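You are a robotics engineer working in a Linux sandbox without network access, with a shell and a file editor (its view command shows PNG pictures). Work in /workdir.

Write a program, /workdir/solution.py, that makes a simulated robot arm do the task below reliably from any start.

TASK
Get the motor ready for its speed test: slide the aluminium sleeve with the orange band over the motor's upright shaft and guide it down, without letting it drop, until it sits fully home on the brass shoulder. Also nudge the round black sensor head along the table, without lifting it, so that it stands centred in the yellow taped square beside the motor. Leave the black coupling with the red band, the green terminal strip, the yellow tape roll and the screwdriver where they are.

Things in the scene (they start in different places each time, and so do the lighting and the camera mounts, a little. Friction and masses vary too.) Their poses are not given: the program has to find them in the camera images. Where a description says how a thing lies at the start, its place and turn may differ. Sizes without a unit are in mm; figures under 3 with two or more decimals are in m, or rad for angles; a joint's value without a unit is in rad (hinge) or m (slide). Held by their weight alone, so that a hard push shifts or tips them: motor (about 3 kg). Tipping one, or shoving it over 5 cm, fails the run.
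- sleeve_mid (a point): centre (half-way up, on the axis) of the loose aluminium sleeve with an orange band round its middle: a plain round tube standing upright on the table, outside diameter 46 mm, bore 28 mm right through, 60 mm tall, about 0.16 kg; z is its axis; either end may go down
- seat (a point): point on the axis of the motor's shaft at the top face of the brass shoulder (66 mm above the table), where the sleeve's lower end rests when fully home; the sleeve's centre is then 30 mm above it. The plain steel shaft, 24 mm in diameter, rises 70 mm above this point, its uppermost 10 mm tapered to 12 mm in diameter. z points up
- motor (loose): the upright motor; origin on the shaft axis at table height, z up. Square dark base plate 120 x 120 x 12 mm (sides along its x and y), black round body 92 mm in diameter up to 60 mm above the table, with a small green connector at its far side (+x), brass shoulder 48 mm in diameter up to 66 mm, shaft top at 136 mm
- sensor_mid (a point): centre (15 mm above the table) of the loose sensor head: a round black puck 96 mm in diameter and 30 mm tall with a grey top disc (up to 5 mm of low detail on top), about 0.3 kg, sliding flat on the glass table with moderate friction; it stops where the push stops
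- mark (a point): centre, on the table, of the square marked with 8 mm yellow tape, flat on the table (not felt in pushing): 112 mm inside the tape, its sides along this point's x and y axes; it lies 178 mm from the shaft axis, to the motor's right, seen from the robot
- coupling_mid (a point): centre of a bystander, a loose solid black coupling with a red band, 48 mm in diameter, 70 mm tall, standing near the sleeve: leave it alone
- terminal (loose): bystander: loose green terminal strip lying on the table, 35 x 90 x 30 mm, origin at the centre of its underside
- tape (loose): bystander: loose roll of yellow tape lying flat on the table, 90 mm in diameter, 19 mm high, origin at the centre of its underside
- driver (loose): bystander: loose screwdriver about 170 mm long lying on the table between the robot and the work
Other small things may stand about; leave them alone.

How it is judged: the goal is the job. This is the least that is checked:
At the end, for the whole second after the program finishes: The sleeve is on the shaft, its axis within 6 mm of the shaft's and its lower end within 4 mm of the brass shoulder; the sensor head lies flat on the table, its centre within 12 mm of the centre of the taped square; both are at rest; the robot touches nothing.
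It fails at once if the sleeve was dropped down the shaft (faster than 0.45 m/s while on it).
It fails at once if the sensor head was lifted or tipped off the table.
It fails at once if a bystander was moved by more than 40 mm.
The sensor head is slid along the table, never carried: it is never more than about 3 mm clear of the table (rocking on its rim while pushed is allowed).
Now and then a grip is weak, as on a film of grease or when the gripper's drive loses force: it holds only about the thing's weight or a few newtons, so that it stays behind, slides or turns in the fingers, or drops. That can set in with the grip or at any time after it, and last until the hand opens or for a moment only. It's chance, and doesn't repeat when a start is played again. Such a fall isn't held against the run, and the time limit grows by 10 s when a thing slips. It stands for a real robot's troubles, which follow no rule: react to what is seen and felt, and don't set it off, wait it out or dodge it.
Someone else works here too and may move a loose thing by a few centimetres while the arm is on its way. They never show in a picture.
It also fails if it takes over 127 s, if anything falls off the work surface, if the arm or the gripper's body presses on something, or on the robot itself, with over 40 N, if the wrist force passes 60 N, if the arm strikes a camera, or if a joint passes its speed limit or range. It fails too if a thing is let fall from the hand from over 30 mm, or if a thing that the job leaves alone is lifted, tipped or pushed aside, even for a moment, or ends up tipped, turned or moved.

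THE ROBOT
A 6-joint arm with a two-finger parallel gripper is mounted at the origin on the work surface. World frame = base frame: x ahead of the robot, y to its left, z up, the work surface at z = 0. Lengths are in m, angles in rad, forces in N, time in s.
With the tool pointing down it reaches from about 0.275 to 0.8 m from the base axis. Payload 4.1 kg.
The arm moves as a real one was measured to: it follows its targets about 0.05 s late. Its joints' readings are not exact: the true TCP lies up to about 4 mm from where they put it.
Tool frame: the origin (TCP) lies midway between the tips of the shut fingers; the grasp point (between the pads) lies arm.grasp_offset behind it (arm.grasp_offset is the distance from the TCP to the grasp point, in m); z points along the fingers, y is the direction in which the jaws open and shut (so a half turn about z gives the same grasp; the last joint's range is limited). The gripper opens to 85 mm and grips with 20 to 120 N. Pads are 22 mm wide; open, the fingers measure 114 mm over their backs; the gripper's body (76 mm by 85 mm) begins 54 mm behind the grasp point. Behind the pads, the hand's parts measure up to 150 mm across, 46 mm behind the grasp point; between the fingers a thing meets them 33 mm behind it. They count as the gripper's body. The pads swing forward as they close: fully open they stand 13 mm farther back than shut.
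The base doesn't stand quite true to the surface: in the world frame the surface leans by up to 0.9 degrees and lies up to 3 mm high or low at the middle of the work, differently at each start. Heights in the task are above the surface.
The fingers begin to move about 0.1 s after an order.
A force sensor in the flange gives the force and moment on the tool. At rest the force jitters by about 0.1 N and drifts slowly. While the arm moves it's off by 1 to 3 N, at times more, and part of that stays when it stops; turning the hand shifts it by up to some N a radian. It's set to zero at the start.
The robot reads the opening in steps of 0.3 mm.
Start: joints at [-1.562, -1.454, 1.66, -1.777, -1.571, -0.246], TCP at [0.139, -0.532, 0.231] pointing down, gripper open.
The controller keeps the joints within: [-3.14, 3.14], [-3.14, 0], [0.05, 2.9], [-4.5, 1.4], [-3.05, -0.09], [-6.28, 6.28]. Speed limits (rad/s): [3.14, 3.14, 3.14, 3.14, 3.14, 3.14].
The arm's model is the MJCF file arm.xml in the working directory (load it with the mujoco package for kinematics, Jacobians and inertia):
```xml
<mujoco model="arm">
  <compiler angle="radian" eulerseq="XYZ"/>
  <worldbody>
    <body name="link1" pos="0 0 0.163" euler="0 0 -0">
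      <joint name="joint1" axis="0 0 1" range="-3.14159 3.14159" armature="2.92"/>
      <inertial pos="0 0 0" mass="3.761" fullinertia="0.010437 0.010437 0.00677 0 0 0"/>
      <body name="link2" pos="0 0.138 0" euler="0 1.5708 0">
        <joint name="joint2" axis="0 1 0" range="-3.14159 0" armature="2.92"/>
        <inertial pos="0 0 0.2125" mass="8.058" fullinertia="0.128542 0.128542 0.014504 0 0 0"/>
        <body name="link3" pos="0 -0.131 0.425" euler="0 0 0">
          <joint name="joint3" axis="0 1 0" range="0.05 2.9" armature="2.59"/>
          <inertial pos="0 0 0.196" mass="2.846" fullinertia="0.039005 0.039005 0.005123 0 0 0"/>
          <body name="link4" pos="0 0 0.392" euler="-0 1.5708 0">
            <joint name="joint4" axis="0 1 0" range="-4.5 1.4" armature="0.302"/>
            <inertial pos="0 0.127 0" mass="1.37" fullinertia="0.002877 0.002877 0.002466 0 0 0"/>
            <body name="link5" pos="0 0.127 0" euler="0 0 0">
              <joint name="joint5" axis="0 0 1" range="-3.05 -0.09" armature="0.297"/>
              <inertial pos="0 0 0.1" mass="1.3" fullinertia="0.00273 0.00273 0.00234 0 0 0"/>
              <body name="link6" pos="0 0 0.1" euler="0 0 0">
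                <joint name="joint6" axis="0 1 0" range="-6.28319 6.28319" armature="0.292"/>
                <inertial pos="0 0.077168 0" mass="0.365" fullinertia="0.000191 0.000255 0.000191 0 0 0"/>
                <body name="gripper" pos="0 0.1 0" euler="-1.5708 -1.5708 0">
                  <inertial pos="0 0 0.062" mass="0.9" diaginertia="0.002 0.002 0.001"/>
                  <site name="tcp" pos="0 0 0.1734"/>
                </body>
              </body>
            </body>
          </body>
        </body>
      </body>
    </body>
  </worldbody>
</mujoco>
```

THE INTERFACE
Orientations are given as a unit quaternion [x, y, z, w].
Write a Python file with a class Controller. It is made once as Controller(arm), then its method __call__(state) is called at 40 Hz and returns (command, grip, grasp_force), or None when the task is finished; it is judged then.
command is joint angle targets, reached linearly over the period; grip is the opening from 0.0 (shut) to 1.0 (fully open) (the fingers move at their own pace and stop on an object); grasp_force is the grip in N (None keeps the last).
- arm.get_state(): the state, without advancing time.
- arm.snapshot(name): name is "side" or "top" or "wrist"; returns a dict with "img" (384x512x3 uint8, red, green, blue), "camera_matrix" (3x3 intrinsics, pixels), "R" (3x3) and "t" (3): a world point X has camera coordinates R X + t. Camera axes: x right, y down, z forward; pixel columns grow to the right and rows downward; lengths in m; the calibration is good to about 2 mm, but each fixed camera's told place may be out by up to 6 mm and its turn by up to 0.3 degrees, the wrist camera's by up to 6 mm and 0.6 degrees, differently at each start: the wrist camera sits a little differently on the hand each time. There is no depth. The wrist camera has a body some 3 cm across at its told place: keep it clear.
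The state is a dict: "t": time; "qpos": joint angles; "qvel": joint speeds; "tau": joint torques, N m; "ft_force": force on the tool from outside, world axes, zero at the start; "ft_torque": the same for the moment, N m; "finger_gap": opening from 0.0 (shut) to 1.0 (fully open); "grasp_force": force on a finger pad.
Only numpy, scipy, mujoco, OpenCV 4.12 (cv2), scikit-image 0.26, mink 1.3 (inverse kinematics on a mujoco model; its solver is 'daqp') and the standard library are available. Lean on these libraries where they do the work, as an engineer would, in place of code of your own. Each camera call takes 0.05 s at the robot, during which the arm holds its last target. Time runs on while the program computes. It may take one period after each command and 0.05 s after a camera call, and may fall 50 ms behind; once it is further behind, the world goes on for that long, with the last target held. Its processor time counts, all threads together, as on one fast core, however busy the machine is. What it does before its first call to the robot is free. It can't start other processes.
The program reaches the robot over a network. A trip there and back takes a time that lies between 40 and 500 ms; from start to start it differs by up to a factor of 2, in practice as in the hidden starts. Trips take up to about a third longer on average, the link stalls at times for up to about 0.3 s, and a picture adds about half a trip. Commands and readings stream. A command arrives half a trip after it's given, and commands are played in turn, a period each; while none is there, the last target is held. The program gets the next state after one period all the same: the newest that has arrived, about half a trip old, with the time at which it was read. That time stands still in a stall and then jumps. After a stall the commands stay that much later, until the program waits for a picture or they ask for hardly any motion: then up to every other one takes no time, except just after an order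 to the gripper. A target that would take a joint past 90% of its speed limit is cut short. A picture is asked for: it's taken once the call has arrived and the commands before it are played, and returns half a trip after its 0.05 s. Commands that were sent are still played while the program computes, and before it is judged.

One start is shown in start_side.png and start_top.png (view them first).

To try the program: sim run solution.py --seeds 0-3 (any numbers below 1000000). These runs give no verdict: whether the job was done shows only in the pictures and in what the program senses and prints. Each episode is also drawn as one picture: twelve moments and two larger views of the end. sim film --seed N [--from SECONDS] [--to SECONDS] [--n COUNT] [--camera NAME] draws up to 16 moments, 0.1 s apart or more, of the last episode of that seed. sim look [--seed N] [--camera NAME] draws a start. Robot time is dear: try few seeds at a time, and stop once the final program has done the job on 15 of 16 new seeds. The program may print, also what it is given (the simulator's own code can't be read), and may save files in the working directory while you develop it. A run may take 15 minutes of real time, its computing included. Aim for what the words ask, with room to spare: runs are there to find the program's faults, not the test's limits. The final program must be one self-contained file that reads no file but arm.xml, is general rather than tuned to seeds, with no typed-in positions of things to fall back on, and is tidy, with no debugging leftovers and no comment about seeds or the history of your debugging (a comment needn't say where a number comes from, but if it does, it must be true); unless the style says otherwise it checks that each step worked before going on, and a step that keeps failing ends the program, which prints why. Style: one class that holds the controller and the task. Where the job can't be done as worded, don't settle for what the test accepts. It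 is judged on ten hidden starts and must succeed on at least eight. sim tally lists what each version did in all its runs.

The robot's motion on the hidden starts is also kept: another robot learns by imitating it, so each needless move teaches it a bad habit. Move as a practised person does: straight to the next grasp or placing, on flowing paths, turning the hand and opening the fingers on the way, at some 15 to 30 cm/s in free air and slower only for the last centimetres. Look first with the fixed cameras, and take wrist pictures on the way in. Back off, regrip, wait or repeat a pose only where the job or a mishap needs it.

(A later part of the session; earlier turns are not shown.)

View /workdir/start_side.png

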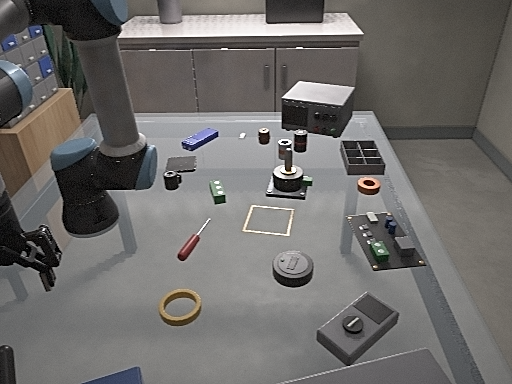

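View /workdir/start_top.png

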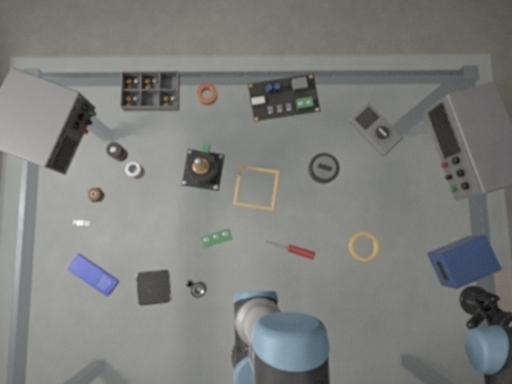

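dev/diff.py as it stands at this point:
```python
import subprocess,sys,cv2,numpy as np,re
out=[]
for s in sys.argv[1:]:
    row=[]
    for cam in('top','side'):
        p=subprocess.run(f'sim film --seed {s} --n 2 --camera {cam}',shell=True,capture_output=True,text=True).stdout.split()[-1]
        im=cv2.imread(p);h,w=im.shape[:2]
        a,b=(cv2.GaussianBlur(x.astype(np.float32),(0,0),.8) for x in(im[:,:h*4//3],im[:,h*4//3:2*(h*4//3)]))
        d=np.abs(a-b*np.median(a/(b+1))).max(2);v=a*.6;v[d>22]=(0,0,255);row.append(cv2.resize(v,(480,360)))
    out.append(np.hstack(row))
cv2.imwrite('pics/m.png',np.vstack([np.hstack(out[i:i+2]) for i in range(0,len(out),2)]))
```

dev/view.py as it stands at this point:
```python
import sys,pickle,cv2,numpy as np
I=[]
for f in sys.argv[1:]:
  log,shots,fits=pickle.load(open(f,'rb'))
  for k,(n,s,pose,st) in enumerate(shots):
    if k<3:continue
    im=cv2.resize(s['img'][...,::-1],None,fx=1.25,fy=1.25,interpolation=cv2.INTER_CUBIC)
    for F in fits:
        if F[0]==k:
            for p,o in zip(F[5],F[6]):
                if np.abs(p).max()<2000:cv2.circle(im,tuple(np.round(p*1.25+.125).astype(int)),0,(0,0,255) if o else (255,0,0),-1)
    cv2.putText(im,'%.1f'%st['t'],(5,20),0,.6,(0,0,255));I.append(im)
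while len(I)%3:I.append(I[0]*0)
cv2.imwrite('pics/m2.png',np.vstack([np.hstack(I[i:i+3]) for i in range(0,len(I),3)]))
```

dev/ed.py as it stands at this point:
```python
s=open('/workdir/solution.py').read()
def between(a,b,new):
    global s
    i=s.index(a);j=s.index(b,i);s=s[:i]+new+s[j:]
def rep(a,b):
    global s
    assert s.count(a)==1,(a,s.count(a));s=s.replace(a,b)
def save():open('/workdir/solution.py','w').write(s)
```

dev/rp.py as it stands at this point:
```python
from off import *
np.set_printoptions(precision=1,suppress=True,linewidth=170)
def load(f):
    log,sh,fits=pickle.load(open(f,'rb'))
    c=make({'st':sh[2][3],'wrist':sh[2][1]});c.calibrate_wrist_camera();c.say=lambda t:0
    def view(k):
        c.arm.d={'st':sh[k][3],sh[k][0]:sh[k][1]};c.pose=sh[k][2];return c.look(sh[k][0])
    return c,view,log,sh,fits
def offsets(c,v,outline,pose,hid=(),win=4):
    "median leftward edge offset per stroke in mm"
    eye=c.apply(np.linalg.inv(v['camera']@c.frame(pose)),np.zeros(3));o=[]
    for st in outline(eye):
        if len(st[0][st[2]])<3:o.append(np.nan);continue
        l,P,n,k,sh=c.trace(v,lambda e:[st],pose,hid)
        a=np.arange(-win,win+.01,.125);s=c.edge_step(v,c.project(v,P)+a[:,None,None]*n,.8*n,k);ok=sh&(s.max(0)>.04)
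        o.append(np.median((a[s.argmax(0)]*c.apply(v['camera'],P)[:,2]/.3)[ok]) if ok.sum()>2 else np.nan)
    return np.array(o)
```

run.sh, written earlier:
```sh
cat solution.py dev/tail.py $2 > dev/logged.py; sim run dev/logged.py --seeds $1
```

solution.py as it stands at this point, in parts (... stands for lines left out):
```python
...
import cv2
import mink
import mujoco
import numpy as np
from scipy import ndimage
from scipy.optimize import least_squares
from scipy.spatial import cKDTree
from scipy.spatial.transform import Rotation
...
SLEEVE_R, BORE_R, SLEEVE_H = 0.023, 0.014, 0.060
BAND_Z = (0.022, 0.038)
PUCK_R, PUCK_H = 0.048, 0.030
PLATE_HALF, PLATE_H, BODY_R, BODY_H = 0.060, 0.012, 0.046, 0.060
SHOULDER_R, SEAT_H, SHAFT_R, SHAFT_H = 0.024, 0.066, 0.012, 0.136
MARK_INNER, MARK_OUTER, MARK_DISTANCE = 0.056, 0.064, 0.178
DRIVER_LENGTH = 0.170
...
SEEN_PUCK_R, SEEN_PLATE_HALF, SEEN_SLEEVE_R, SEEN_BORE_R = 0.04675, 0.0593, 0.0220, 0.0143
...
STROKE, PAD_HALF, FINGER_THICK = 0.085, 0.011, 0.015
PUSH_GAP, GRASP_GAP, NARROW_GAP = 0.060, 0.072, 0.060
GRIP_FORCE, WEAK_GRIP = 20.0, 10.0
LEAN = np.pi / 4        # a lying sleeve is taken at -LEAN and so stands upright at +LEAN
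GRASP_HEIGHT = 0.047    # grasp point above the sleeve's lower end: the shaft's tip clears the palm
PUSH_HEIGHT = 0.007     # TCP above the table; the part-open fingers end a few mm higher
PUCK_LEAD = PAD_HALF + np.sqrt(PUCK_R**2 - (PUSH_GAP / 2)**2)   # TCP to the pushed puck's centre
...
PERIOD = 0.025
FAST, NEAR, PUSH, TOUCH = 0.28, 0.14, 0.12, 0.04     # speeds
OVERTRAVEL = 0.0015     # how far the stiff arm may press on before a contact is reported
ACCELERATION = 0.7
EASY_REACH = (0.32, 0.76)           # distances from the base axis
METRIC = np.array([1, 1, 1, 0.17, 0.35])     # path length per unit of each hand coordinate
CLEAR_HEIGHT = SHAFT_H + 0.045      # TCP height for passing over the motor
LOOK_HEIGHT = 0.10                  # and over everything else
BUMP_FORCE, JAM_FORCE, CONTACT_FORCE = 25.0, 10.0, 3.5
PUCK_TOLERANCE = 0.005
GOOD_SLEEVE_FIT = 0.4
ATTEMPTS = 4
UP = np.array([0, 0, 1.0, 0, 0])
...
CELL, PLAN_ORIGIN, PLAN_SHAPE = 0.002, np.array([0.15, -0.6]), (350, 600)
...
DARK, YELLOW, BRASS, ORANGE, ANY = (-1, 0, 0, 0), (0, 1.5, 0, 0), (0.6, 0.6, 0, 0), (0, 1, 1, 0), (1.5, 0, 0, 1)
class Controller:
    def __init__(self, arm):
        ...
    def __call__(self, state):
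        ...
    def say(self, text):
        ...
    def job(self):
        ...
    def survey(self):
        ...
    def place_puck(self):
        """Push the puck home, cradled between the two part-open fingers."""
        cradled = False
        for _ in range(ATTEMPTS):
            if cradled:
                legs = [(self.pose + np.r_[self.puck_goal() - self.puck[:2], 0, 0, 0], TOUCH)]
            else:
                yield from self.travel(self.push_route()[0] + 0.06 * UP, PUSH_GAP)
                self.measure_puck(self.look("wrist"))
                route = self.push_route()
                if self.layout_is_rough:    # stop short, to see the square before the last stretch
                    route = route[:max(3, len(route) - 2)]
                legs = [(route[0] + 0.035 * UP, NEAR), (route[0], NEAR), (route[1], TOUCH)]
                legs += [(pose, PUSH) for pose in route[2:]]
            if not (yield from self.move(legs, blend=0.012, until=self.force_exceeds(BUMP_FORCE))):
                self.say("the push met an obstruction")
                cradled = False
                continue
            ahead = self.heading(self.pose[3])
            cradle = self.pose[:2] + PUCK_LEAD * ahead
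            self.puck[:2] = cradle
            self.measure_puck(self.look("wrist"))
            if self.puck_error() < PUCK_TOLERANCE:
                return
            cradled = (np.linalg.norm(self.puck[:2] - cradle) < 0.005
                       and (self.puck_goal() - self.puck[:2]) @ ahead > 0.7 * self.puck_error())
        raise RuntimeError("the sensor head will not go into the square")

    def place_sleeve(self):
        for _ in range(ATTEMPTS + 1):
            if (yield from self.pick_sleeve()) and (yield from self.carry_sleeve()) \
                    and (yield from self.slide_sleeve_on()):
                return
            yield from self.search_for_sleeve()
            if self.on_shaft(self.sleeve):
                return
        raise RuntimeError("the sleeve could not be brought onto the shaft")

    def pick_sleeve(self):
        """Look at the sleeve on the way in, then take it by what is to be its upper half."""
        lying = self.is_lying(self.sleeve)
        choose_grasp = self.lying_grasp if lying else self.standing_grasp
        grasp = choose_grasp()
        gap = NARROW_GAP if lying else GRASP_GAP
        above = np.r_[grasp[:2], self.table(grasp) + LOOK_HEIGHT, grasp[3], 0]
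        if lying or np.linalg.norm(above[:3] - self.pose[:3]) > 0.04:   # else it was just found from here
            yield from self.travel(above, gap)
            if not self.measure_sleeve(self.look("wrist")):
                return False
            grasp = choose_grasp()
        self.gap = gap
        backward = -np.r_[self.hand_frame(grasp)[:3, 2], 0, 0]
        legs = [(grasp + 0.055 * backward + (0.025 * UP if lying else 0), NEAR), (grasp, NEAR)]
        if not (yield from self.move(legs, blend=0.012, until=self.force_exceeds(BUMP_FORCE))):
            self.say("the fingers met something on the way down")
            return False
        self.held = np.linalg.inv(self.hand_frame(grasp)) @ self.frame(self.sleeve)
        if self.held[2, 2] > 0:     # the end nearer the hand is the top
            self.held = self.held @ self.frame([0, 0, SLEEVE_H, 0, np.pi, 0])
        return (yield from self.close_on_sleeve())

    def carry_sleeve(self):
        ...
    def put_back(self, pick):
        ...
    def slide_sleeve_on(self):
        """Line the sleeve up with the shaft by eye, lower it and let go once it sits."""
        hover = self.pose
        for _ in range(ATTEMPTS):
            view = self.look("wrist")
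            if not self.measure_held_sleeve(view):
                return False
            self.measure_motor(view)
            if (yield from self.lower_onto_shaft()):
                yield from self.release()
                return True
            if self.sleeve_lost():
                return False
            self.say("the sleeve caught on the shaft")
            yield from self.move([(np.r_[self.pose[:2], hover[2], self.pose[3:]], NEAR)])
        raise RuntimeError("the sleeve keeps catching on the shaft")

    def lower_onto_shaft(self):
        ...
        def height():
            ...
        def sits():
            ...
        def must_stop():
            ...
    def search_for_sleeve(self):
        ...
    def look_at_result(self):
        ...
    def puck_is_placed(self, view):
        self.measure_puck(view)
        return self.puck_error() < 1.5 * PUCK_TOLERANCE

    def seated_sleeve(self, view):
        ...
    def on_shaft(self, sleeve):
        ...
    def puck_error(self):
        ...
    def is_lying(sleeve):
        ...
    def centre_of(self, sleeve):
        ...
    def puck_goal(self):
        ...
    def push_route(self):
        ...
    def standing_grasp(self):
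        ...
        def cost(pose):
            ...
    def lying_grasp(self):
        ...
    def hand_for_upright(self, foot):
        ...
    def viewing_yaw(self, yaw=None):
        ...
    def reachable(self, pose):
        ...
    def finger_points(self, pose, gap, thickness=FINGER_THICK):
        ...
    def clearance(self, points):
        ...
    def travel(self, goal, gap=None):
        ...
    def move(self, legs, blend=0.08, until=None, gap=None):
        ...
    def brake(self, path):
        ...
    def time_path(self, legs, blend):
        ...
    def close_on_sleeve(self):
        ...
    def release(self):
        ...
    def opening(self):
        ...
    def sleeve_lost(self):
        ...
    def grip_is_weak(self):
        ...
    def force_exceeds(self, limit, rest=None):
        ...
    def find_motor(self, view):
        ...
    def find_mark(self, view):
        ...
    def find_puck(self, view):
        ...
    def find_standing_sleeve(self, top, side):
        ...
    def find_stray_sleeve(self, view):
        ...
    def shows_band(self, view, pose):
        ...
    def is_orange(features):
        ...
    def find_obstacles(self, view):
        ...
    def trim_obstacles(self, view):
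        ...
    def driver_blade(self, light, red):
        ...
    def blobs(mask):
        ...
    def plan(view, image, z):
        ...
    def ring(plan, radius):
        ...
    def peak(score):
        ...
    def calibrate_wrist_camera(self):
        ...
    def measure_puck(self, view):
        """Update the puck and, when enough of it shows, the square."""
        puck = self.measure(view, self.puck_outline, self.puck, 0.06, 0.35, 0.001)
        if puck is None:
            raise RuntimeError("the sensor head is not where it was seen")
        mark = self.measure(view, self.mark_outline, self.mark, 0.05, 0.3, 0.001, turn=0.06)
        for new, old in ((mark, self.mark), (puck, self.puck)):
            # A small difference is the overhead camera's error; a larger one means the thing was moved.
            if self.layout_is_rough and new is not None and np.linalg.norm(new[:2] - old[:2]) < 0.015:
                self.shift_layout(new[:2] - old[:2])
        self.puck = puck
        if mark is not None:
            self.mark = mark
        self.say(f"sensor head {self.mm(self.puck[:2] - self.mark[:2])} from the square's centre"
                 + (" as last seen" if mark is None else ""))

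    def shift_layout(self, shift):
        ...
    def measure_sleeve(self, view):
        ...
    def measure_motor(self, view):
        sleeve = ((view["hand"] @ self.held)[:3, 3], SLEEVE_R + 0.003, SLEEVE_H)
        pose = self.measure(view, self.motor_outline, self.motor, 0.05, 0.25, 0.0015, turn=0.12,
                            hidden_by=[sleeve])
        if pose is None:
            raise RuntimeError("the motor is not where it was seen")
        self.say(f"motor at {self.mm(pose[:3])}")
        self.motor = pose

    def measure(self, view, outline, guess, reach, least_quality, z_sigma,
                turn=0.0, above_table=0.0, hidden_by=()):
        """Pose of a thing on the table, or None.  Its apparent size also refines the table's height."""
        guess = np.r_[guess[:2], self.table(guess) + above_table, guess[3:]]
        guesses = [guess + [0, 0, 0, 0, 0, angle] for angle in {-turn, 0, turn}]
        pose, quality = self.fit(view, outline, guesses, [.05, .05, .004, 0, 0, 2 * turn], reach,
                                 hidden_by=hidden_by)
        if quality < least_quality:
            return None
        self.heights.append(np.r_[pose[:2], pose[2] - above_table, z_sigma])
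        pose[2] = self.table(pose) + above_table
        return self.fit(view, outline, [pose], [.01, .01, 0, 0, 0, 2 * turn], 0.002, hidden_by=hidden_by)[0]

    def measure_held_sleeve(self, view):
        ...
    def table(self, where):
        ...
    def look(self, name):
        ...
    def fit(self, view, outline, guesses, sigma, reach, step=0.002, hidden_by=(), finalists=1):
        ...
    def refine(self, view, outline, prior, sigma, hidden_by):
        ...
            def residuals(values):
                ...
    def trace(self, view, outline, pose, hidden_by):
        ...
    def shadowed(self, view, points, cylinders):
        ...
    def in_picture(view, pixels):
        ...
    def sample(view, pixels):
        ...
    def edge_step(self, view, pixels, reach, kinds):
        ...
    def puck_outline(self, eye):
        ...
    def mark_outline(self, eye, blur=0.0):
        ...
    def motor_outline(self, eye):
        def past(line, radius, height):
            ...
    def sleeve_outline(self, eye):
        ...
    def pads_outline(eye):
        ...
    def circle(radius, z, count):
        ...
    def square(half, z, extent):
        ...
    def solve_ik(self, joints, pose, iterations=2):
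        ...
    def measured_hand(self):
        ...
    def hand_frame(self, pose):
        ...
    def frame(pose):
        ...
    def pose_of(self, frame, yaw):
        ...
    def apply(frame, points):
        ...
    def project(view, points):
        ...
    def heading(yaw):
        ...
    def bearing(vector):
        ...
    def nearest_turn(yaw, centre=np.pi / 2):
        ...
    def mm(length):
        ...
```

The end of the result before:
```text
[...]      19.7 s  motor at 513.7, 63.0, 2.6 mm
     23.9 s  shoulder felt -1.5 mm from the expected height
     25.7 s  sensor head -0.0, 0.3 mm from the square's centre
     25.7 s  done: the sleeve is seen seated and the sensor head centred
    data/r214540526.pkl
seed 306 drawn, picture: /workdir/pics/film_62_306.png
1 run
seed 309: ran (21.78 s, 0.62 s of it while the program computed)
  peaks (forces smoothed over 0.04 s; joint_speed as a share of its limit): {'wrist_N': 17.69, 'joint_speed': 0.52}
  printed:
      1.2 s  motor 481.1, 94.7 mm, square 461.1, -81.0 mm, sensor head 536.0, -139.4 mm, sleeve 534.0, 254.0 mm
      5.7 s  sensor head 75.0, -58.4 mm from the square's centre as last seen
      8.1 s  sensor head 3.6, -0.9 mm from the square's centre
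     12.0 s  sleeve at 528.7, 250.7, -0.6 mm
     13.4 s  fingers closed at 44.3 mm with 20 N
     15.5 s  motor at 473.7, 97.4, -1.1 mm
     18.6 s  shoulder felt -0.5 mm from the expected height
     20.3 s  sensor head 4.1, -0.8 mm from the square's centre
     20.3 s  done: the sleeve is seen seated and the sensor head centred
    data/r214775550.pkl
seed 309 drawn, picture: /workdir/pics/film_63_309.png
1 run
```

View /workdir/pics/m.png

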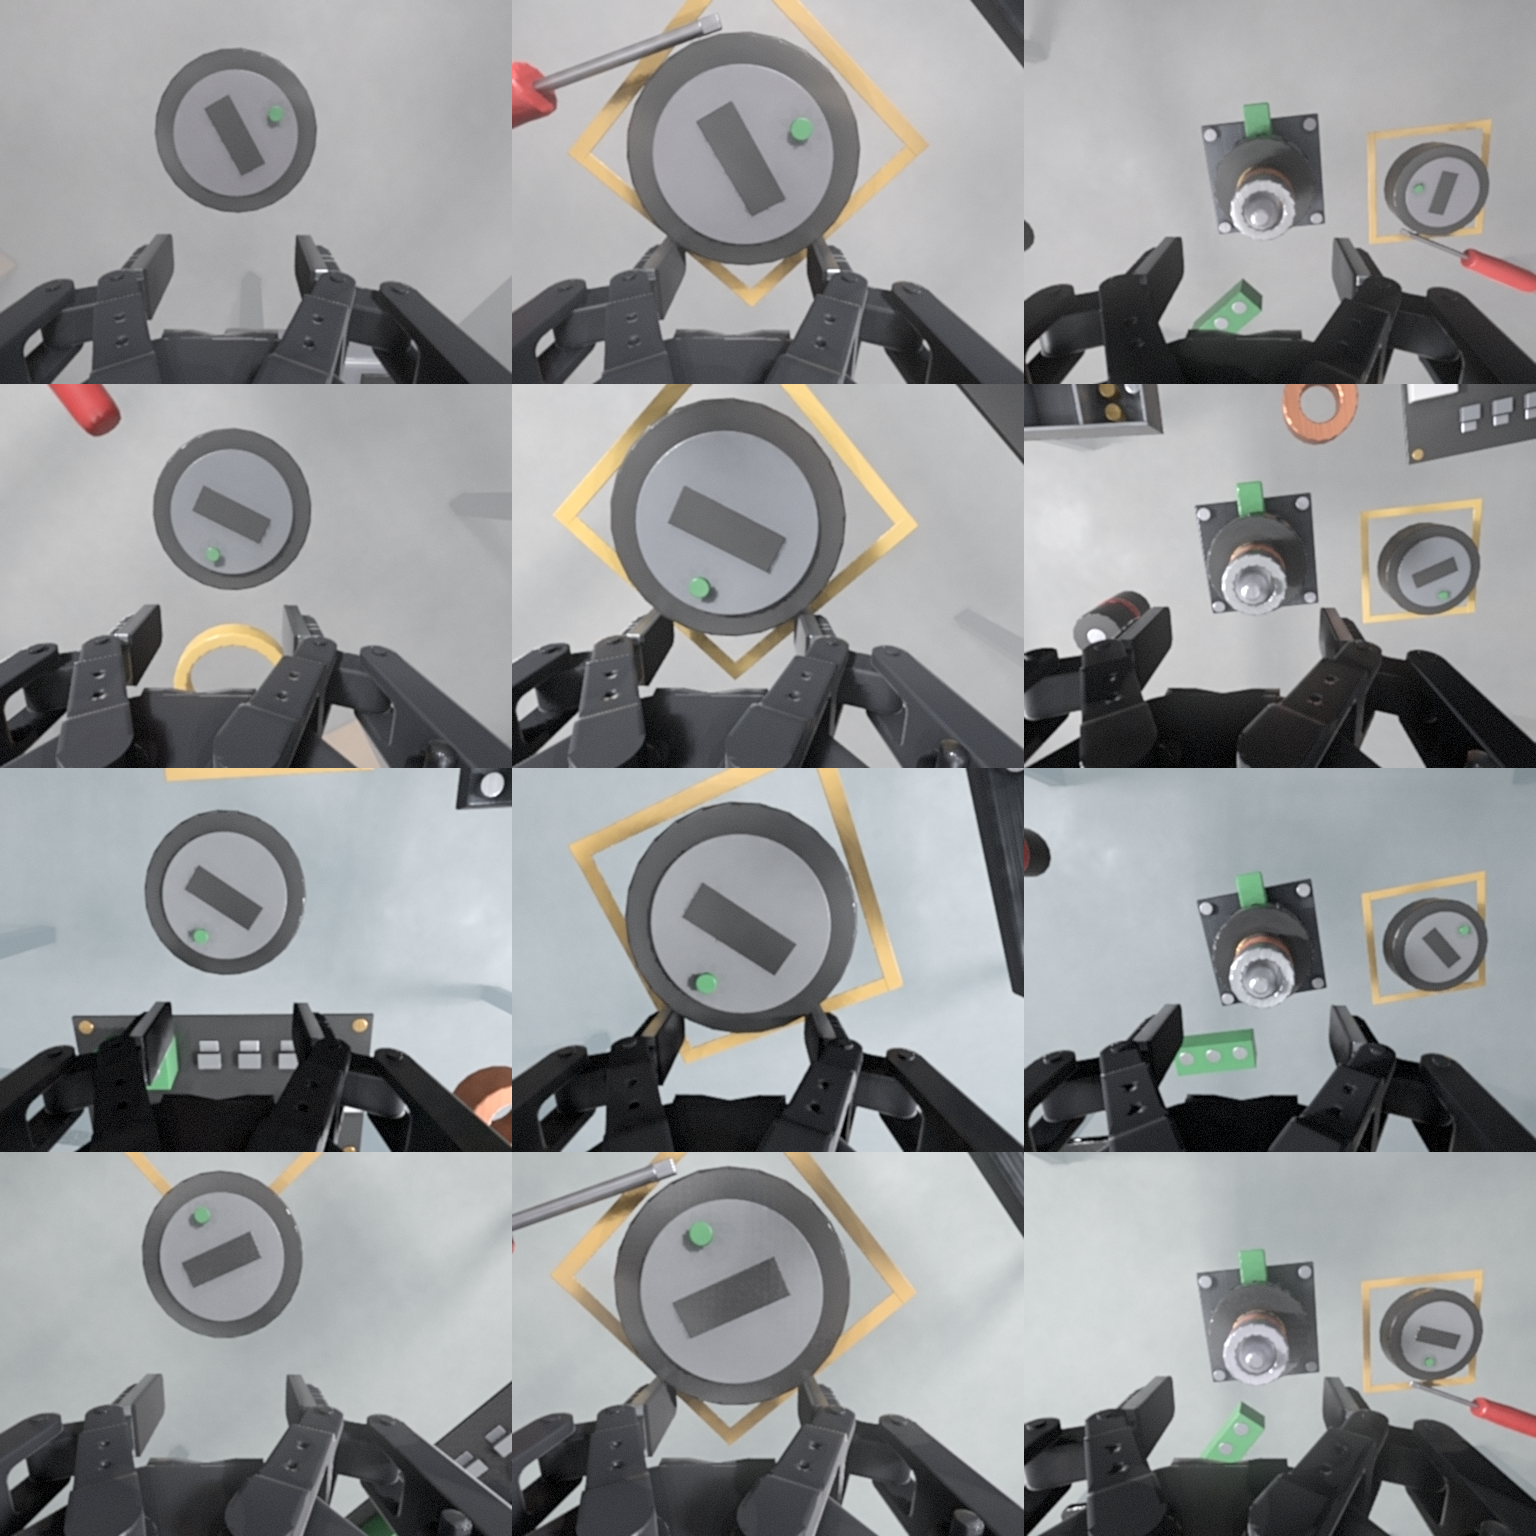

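```bash
cd /workdir; python dev/diff.py 300 304 306 309 2>/dev/null; python - <<'E'
import pickle,cv2,numpy as np
im=np.full((560,1920,3),255,np.uint8)
for r,f in enumerate(('213891789','214257353')):
    log,sh,_=pickle.load(open(f'data/r{f}.pkl','rb'));t,k=np.unique(log[:,0],return_index=True);P=log[k,7:10]
    v=np.linalg.norm(P[4:]-P[:-4],axis=1)/(t[4:]-t[:-4]);y0=270+280*r
    for s in(.1,.2,.3):cv2.line(im,(0,int(y0-s*800)),(1920,int(y0-s*800)),(220,220,220))
    cv2.polylines(im,[np.c_[t[2:-2]*70,y0-v*800].astype(np.int32)],False,(255,0,0),2)
    cv2.polylines(im,[np.c_[t*70,y0-P[:,2]*800].astype(np.int32)],False,(0,160,0),1)
    cv2.polylines(im,[np.c_[t*70,y0-log[k,13]].astype(np.int32)],False,(0,0,255),1)
cv2.imwrite('pics/m2.png',im)
E
awk 'length>120' solution.py; python -m pyflakes solution.py 2>&1 | head; for n in $(grep -oE "^[A-Z_, ]+ =" solution.py | tr ',=' '  '); do [ $(grep -cw $n solution.py) -lt 2 ] && echo unused $n; done; for n in $(grep -oP "def \K\w+" solution.py); do [ $(grep -cw $n solution.py) -lt 2 ] && echo unused $n; done; wc -l solution.py
```

View /workdir/pics/m2.png

View /workdir/pics/m.png

```text
unused __init__
unused __call__
1025 solution.py
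```

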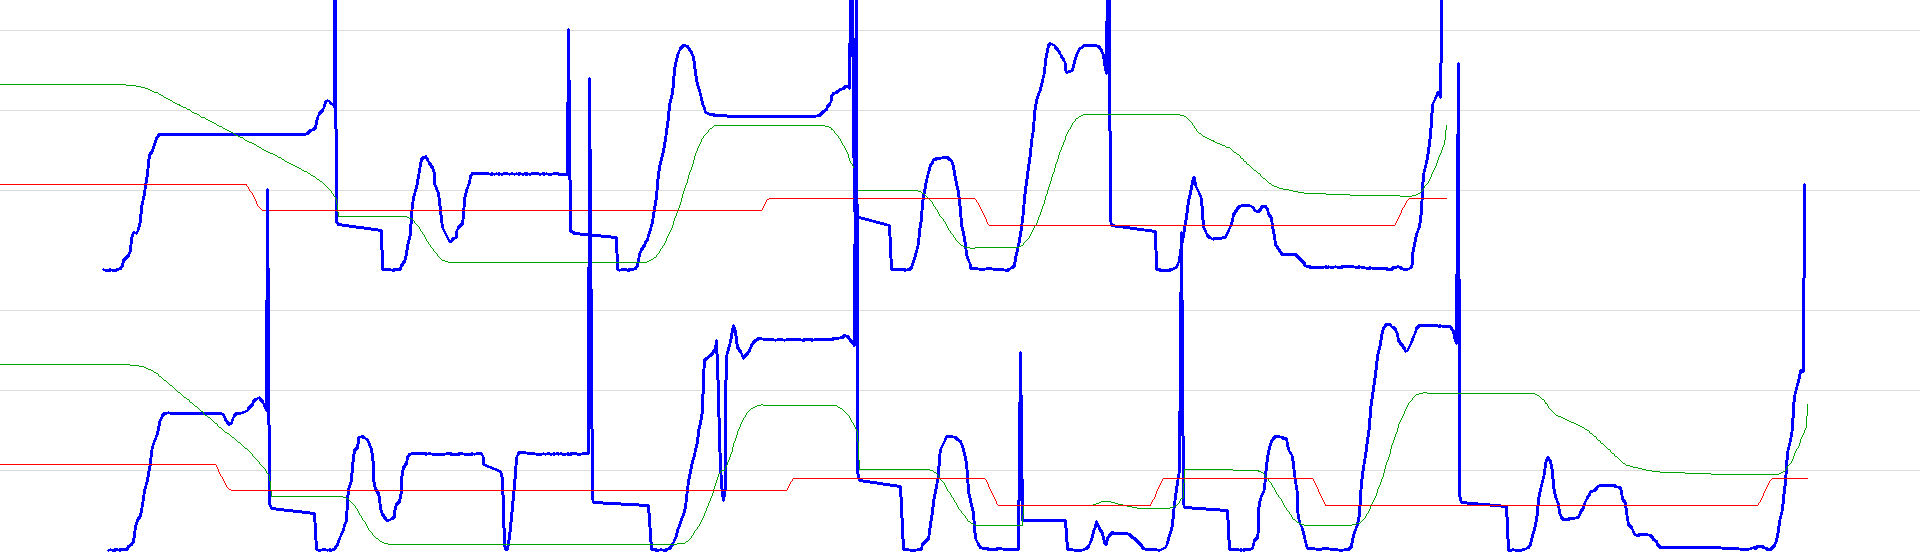

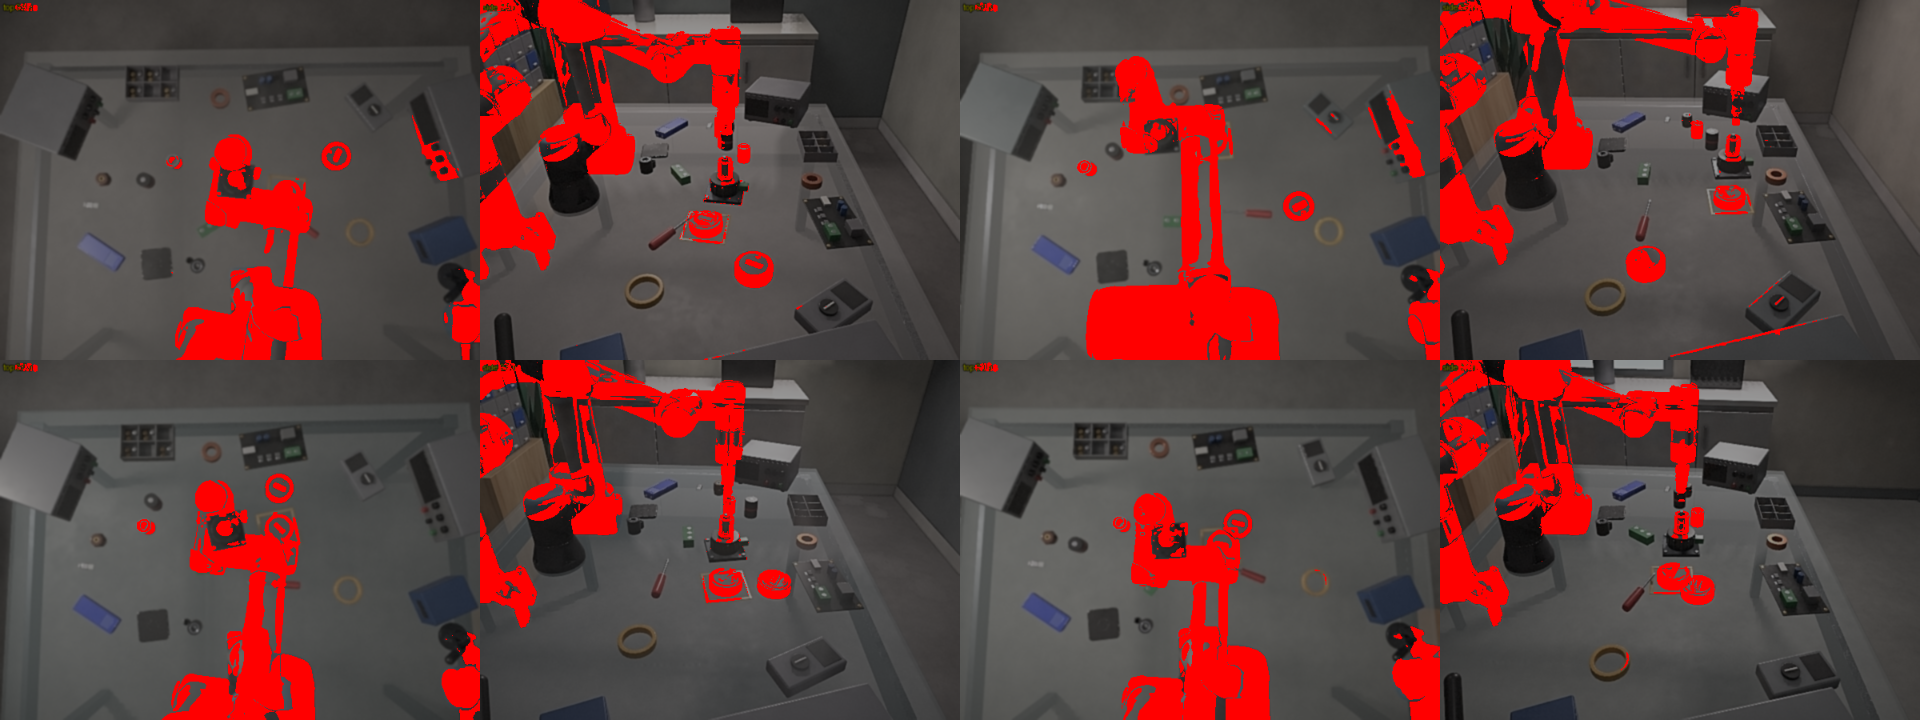

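```bash
cd /workdir; md5sum solution.py; sim run solution.py --seeds 500-507 | tee final1.txt | grep -vE "foot|motor|as last seen|sleeve at"
```

```text
397684edefa7d1ba2d24d6f1ce25fe19  solution.py
seed 500: ran (24.35 s, 0.65 s of it while the program computed)
  peaks (forces smoothed over 0.04 s; joint_speed as a share of its limit): {'wrist_N': 16.79, 'joint_speed': 0.51}; upsets: ['sleeve was moved 22 mm at 12.7 s']
  printed:
      9.7 s  sensor head 2.2, 3.6 mm from the square's centre
     15.2 s  fingers closed at 45.4 mm with 17 N
     21.1 s  shoulder felt -1.0 mm from the expected height
     22.8 s  sensor head 1.9, 3.8 mm from the square's centre
     22.8 s  done: the sleeve is seen seated and the sensor head centred
seed 501: ran (25.74 s, 0.66 s of it while the program computed)
  peaks (forces smoothed over 0.04 s; joint_speed as a share of its limit): {'wrist_N': 12.49, 'joint_speed': 0.53}
  printed:
     10.7 s  sensor head -1.0, -0.8 mm from the square's centre
     16.2 s  fingers closed at 45.7 mm with 22 N
     22.2 s  shoulder felt -0.6 mm from the expected height
     24.1 s  sensor head -0.7, -1.4 mm from the square's centre
     24.1 s  done: the sleeve is seen seated and the sensor head centred
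seed 502: ran (24.17 s, 0.63 s of it while the program computed)
  peaks (forces smoothed over 0.04 s; joint_speed as a share of its limit): {'wrist_N': 19.47, 'joint_speed': 0.52}; upsets: ['sleeve was moved 20 mm at 12.6 s']
  printed:
     10.0 s  sensor head 1.0, -2.2 mm from the square's centre
     15.6 s  fingers closed at 44.6 mm with 23 N
     20.9 s  shoulder felt -0.0 mm from the expected height
     22.6 s  sensor head 1.4, -2.4 mm from the square's centre
     22.6 s  done: the sleeve is seen seated and the sensor head centred
seed 503: ran (23.17 s, 0.67 s of it while the program computed)
  peaks (forces smoothed over 0.04 s; joint_speed as a share of its limit): {'wrist_N': 15.34, 'joint_speed': 0.41}
  printed:
      9.6 s  sensor head -1.3, -0.7 mm from the square's centre
     14.8 s  fingers closed at 44.3 mm with 21 N
     20.1 s  shoulder felt 0.2 mm from the expected height
     21.6 s  sensor head -1.1, -0.6 mm from the square's centre
     21.6 s  done: the sleeve is seen seated and the sensor head centred
seed 504: ran (24.0 s, 0.62 s of it while the program computed)
  peaks (forces smoothed over 0.04 s; joint_speed as a share of its limit): {'wrist_N': 18.89, 'joint_speed': 0.47}
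  printed:
      9.7 s  sensor head -1.4, 2.3 mm from the square's centre
     14.9 s  fingers closed at 44.3 mm with 21 N
     20.7 s  shoulder felt -0.8 mm from the expected height
     22.4 s  sensor head -2.5, 1.9 mm from the square's centre
     22.4 s  done: the sleeve is seen seated and the sensor head centred
seed 505: ran (23.74 s, 0.65 s of it while the program computed)
  peaks (forces smoothed over 0.04 s; joint_speed as a share of its limit): {'wrist_N': 14.91, 'joint_speed': 0.41}
  printed:
      9.9 s  sensor head -2.4, 1.3 mm from the square's centre
     15.0 s  fingers closed at 45.7 mm with 21 N
     20.5 s  shoulder felt -0.8 mm from the expected height
     22.2 s  sensor head -1.9, 0.5 mm from the square's centre
     22.2 s  done: the sleeve is seen seated and the sensor head centred
seed 506: ran (10.7 s, 0.36 s of it while the program computed)
  peaks (forces smoothed over 0.04 s; joint_speed as a share of its limit): {'wrist_N': 1.55, 'joint_speed': 0.28}
  printed:
      9.2 s  giving up: the sensor head is not where it was seen
seed 507: ran (24.56 s, 0.63 s of it while the program computed)
  peaks (forces smoothed over 0.04 s; joint_speed as a share of its limit): {'wrist_N': 13.33, 'joint_speed': 0.44}
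  printed:
      9.5 s  sensor head -1.3, 0.9 mm from the square's centre
     15.0 s  fingers closed at 45.7 mm with 22 N
     21.1 s  shoulder felt -0.1 mm from the expected height
     23.0 s  sensor head -1.4, 0.9 mm from the square's centre
     23.0 s  done: the sleeve is seen seated and the sensor head centred
seed 500 drawn, picture: /workdir/pics/film_71_500.png
seed 501 drawn, picture: /workdir/pics/film_71_501.png
seed 502 drawn, picture: /workdir/pics/film_71_502.png
seed 503 drawn, picture: /workdir/pics/film_71_503.png
seed 504 drawn, picture: /workdir/pics/film_71_504.png
seed 505 drawn, picture: /workdir/pics/film_71_505.png
seed 506 drawn, picture: /workdir/pics/film_71_506.png
seed 507 drawn, picture: /workdir/pics/film_71_507.png
8 run
```

```bash
cd /workdir; sh dev/run.sh 506; f=$(ls -t data/r*.pkl|head -1); python dev/view.py $f; python - $f <<'E'
import pickle,sys,numpy as np
np.set_printoptions(precision=4,suppress=True,linewidth=170)
for F in pickle.load(open(sys.argv[1],'rb'))[2]:print(F[0],F[1],F[2].reshape(-1,6)[0],F[3],F[4])
E
```

View /workdir/pics/m2.png

```text
seed 506: ran (10.71 s, 0.38 s of it while the program computed)
  peaks (forces smoothed over 0.04 s; joint_speed as a share of its limit): {'wrist_N': 1.55, 'joint_speed': 0.28}
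  printed:
      1.4 s  motor 647.5, 168.8 mm, square 602.3, -3.6 mm, sensor head 606.8, -266.8 mm, sleeve 530.0, 372.0 mm
      5.4 s  sensor head 4.5, -263.2 mm from the square's centre as last seen
      9.3 s  giving up: the sensor head is not where it was seen
    data/r215856428.pkl
seed 506 drawn, picture: /workdir/pics/film_72_506.png
1 run
2 pads_outline [0. 0. 0. 0. 0. 0.] [-0.0002 -0.0022 -0.0055  0.      0.      0.002 ] 1.0
2 motor_outline [ 0.65   0.168  0.     0.     0.    -0.75 ] [ 0.6475  0.1688  0.      0.      0.     -0.0889] 0.943089430894309
2 <lambda> [ 0.6317 -0.0085  0.      0.      0.     -0.0889] [ 0.6023 -0.0036  0.      0.      0.     -0.094 ] 0.9875
2 puck_outline [ 0.604 -0.264  0.     0.     0.     0.   ] [ 0.6068 -0.2668  0.      0.      0.      0.    ] 1.0
3 puck_outline [ 0.6068 -0.2668  0.      0.      0.      0.    ] [ 0.6078 -0.2672  0.0079  0.      0.      0.    ] 0.9895833333333334
3 puck_outline [ 0.6078 -0.2672  0.0076  0.      0.      0.    ] [ 0.6078 -0.2672  0.0076  0.      0.      0.    ] 0.9895833333333334
3 mark_outline [ 0.6023 -0.0036  0.0065  0.      0.     -0.154 ] [ 0.6423  0.0304  0.0065  0.      0.     -0.034 ] 0.0
4 puck_outline [ 0.6033 -0.004   0.0065  0.      0.      0.    ] [ 0.6035 -0.0048  0.0061  0.      0.      0.    ] 0.3229166666666667
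```

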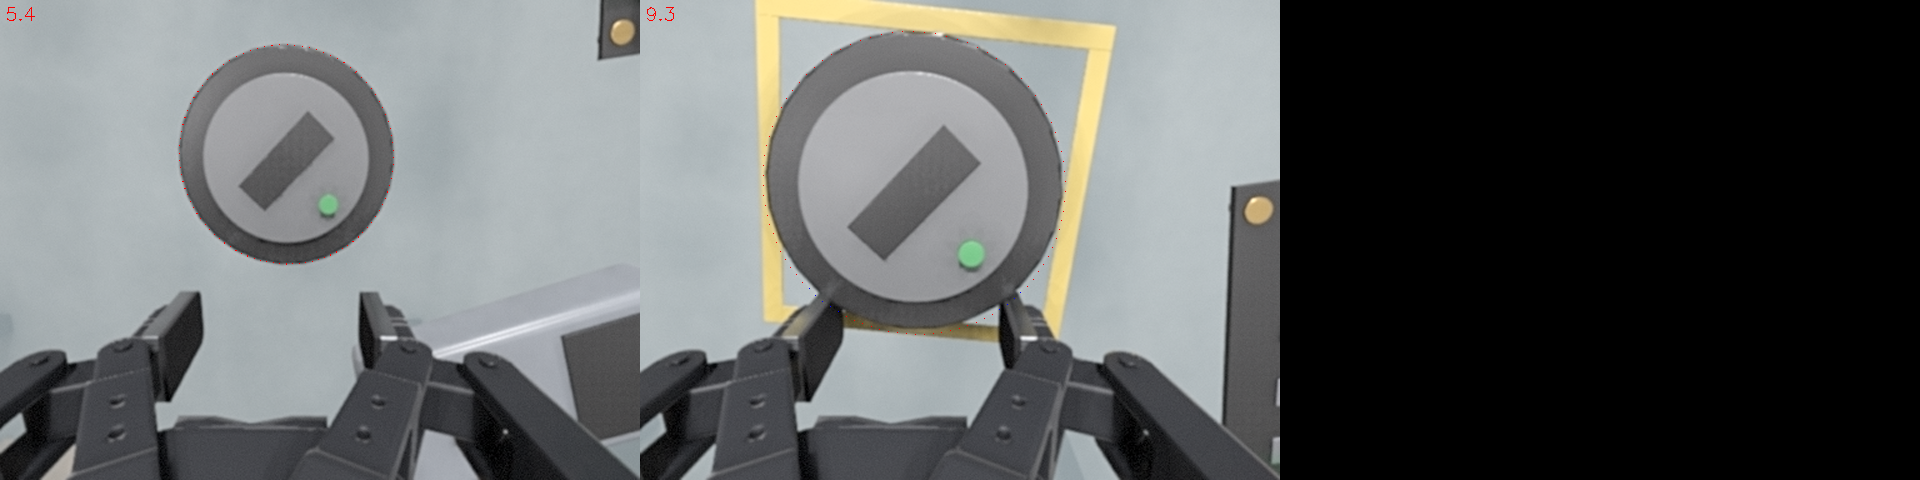

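```bash
cd /workdir/dev; python - <<'E'
from ed import *
between("        pose, quality = self.fit(view, outline, guesses, [.05, .05, .004","        if quality < least_quality",'''        sigma = [.05, .05, .004, 0, 0, 2 * turn]
        pose, quality = self.fit(view, outline, guesses, sigma, reach, hidden_by=hidden_by)
        if quality < 0.55:      # the table may be higher or lower here than expected
            guesses = [np.r_[pose[:2], guess[2] + rise, pose[3:]] for rise in (-0.008, -0.004, 0.004, 0.008)]
            other, other_quality = self.fit(view, outline, guesses, sigma, 0.006, hidden_by=hidden_by)
            if other_quality > quality + 0.1:
                pose, quality = other, other_quality
''')
rep('''        """Update the puck and, when enough of it shows, the square."""''','''        """Update the puck and, when enough of it shows, the square.  False if the puck is not seen."""''')
rep('''            raise RuntimeError("the sensor head is not where it was seen")
''','''            return False
''')
rep('''if mark is None else ""))
''','''if mark is None else ""))
        return True
''')
rep('''            raise RuntimeError("the motor is not where it was seen")
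        self.say(f"motor at {self.mm(pose[:3])}")
        self.motor = pose
''','''            return False
        self.say(f"motor at {self.mm(pose[:3])}")
        self.motor = pose
        return True
''')
rep('''            self.measure_motor(view)
''','''            if not self.measure_motor(view):
                self.say("the motor is not where it was seen")
                yield from self.move([(self.pose + 0.03 * UP, NEAR)])
                continue
''')
rep("the sleeve keeps catching on the shaft","the sleeve cannot be lined up with the shaft")
rep('''PUSH_GAP)
                self.measure_puck(self.look("wrist"))
''','''PUSH_GAP)
                yield from self.look_at_puck()
''')
rep('''            self.measure_puck(self.look("wrist"))
            if self.puck_error() < PUCK_TOLERANCE:
                return
            cradled = (np.linalg.norm(self.puck[:2] - cradle) < 0.005
''','''            yield from self.look_at_puck()
            if self.puck_error() < PUCK_TOLERANCE:
                return
            cradled = (self.pose[2] < PUCK_H and np.linalg.norm(self.puck[:2] - cradle) < 0.005
''')
rep('''    def place_sleeve(self):''','''    def look_at_puck(self):
        if not self.measure_puck(self.look("wrist")):
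            yield from self.travel(self.pose + 0.06 * UP)
            if not self.measure_puck(self.look("wrist")):
                raise RuntimeError("the sensor head is not where it was seen")

    def place_sleeve(self):''')
rep('''        self.measure_puck(view)
        return self.puck_error() <''','''        return self.measure_puck(view) and self.puck_error() <''')
rep('''                yield from self.look_at_puck()
                route =''','''                yield from self.look_at_puck()
                if self.puck_error() < PUCK_TOLERANCE:
                    return
                route =''')
save()
E
cd ..; cat > dev/t5.py <<'E'
from rp import *
for f in sorted(glob.glob('data/r*.pkl')):
    c,view,log,sh,fits=load(f)
    o=[]
    for err in(0,-.007,.007):
        c.heights=[];c.layout_is_rough=True
        c.arm.d={'st':sh[2][3],'wrist':sh[2][1],'top':sh[0][1],'side':sh[1][1]};c.mount_error=np.eye(4);c.survey();c.measure_puck(view(3));c.heights[0][2]+=err;c.heights=c.heights[:1]
        v=view(4);c.puck[:2]=c.pose[:2]+S.PUCK_LEAD*c.heading(c.pose[3]);ok=c.measure_puck(v);o.append((ok,len(c.heights),round(c.puck_error()*1e3,1).item()))
    print(o)
E
python dev/t5.py; md5sum solution.py; sim run solution.py --seeds 506 | tail -8
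```

```text
[(True, 3, 0.6), (True, 3, 0.8), (True, 3, 0.3)]
[(True, 3, 0.8), (True, 3, 1.0), (True, 3, 0.5)]
[(True, 3, 0.6), (True, 3, 0.7), (True, 3, 0.3)]
[(True, 3, 1.0), (True, 3, 0.8), (True, 3, 1.1)]
[(True, 3, 0.8), (True, 3, 2.9), (True, 3, 1.9)]
[(True, 3, 0.9), (True, 3, 0.9), (True, 3, 1.1)]
[(True, 3, 1.8), (True, 3, 1.9), (True, 3, 1.0)]
[(True, 3, 2.6), (True, 3, 2.3), (True, 3, 2.6)]
[(True, 3, 1.5), (True, 3, 1.6), (True, 3, 1.4)]
[(True, 3, 0.9), (True, 3, 1.1), (True, 3, 0.6)]
[(True, 3, 1.5), (True, 3, 1.6), (True, 3, 1.4)]
[(True, 3, 1.8), (True, 3, 1.9), (True, 3, 1.2)]
[(True, 3, 0.1), (True, 3, 0.3), (True, 3, 0.3)]
[(True, 3, 0.9), (True, 3, 1.4), (True, 3, 0.2)]
[(True, 3, 2.1), (True, 3, 2.4), (True, 3, 1.6)]
[(True, 3, 0.5), (True, 3, 0.5), (True, 3, 0.6)]
[(True, 3, 1.7), (True, 3, 1.6), (True, 3, 1.6)]
[(True, 3, 0.4), (True, 3, 0.5), (True, 3, 0.5)]
[(True, 3, 0.3), (True, 3, 1.6), (True, 3, 1.2)]
[(True, 3, 2.0), (True, 3, 2.1), (True, 3, 1.7)]
8f135769210aab789e0f46a1eae73ed1  solution.py
     14.7 s  fingers closed at 45.4 mm with 20 N
     17.1 s  sleeve's foot at -1.4, -0.3, 29.6 mm in the hand
     17.1 s  motor at 652.2, 165.1, 2.7 mm
     20.8 s  shoulder felt -2.0 mm from the expected height
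     22.4 s  sensor head -1.1, 1.7 mm from the square's centre
     22.4 s  done: the sleeve is seen seated and the sensor head centred
seed 506 drawn, picture: /workdir/pics/film_73_506.png
1 run
```

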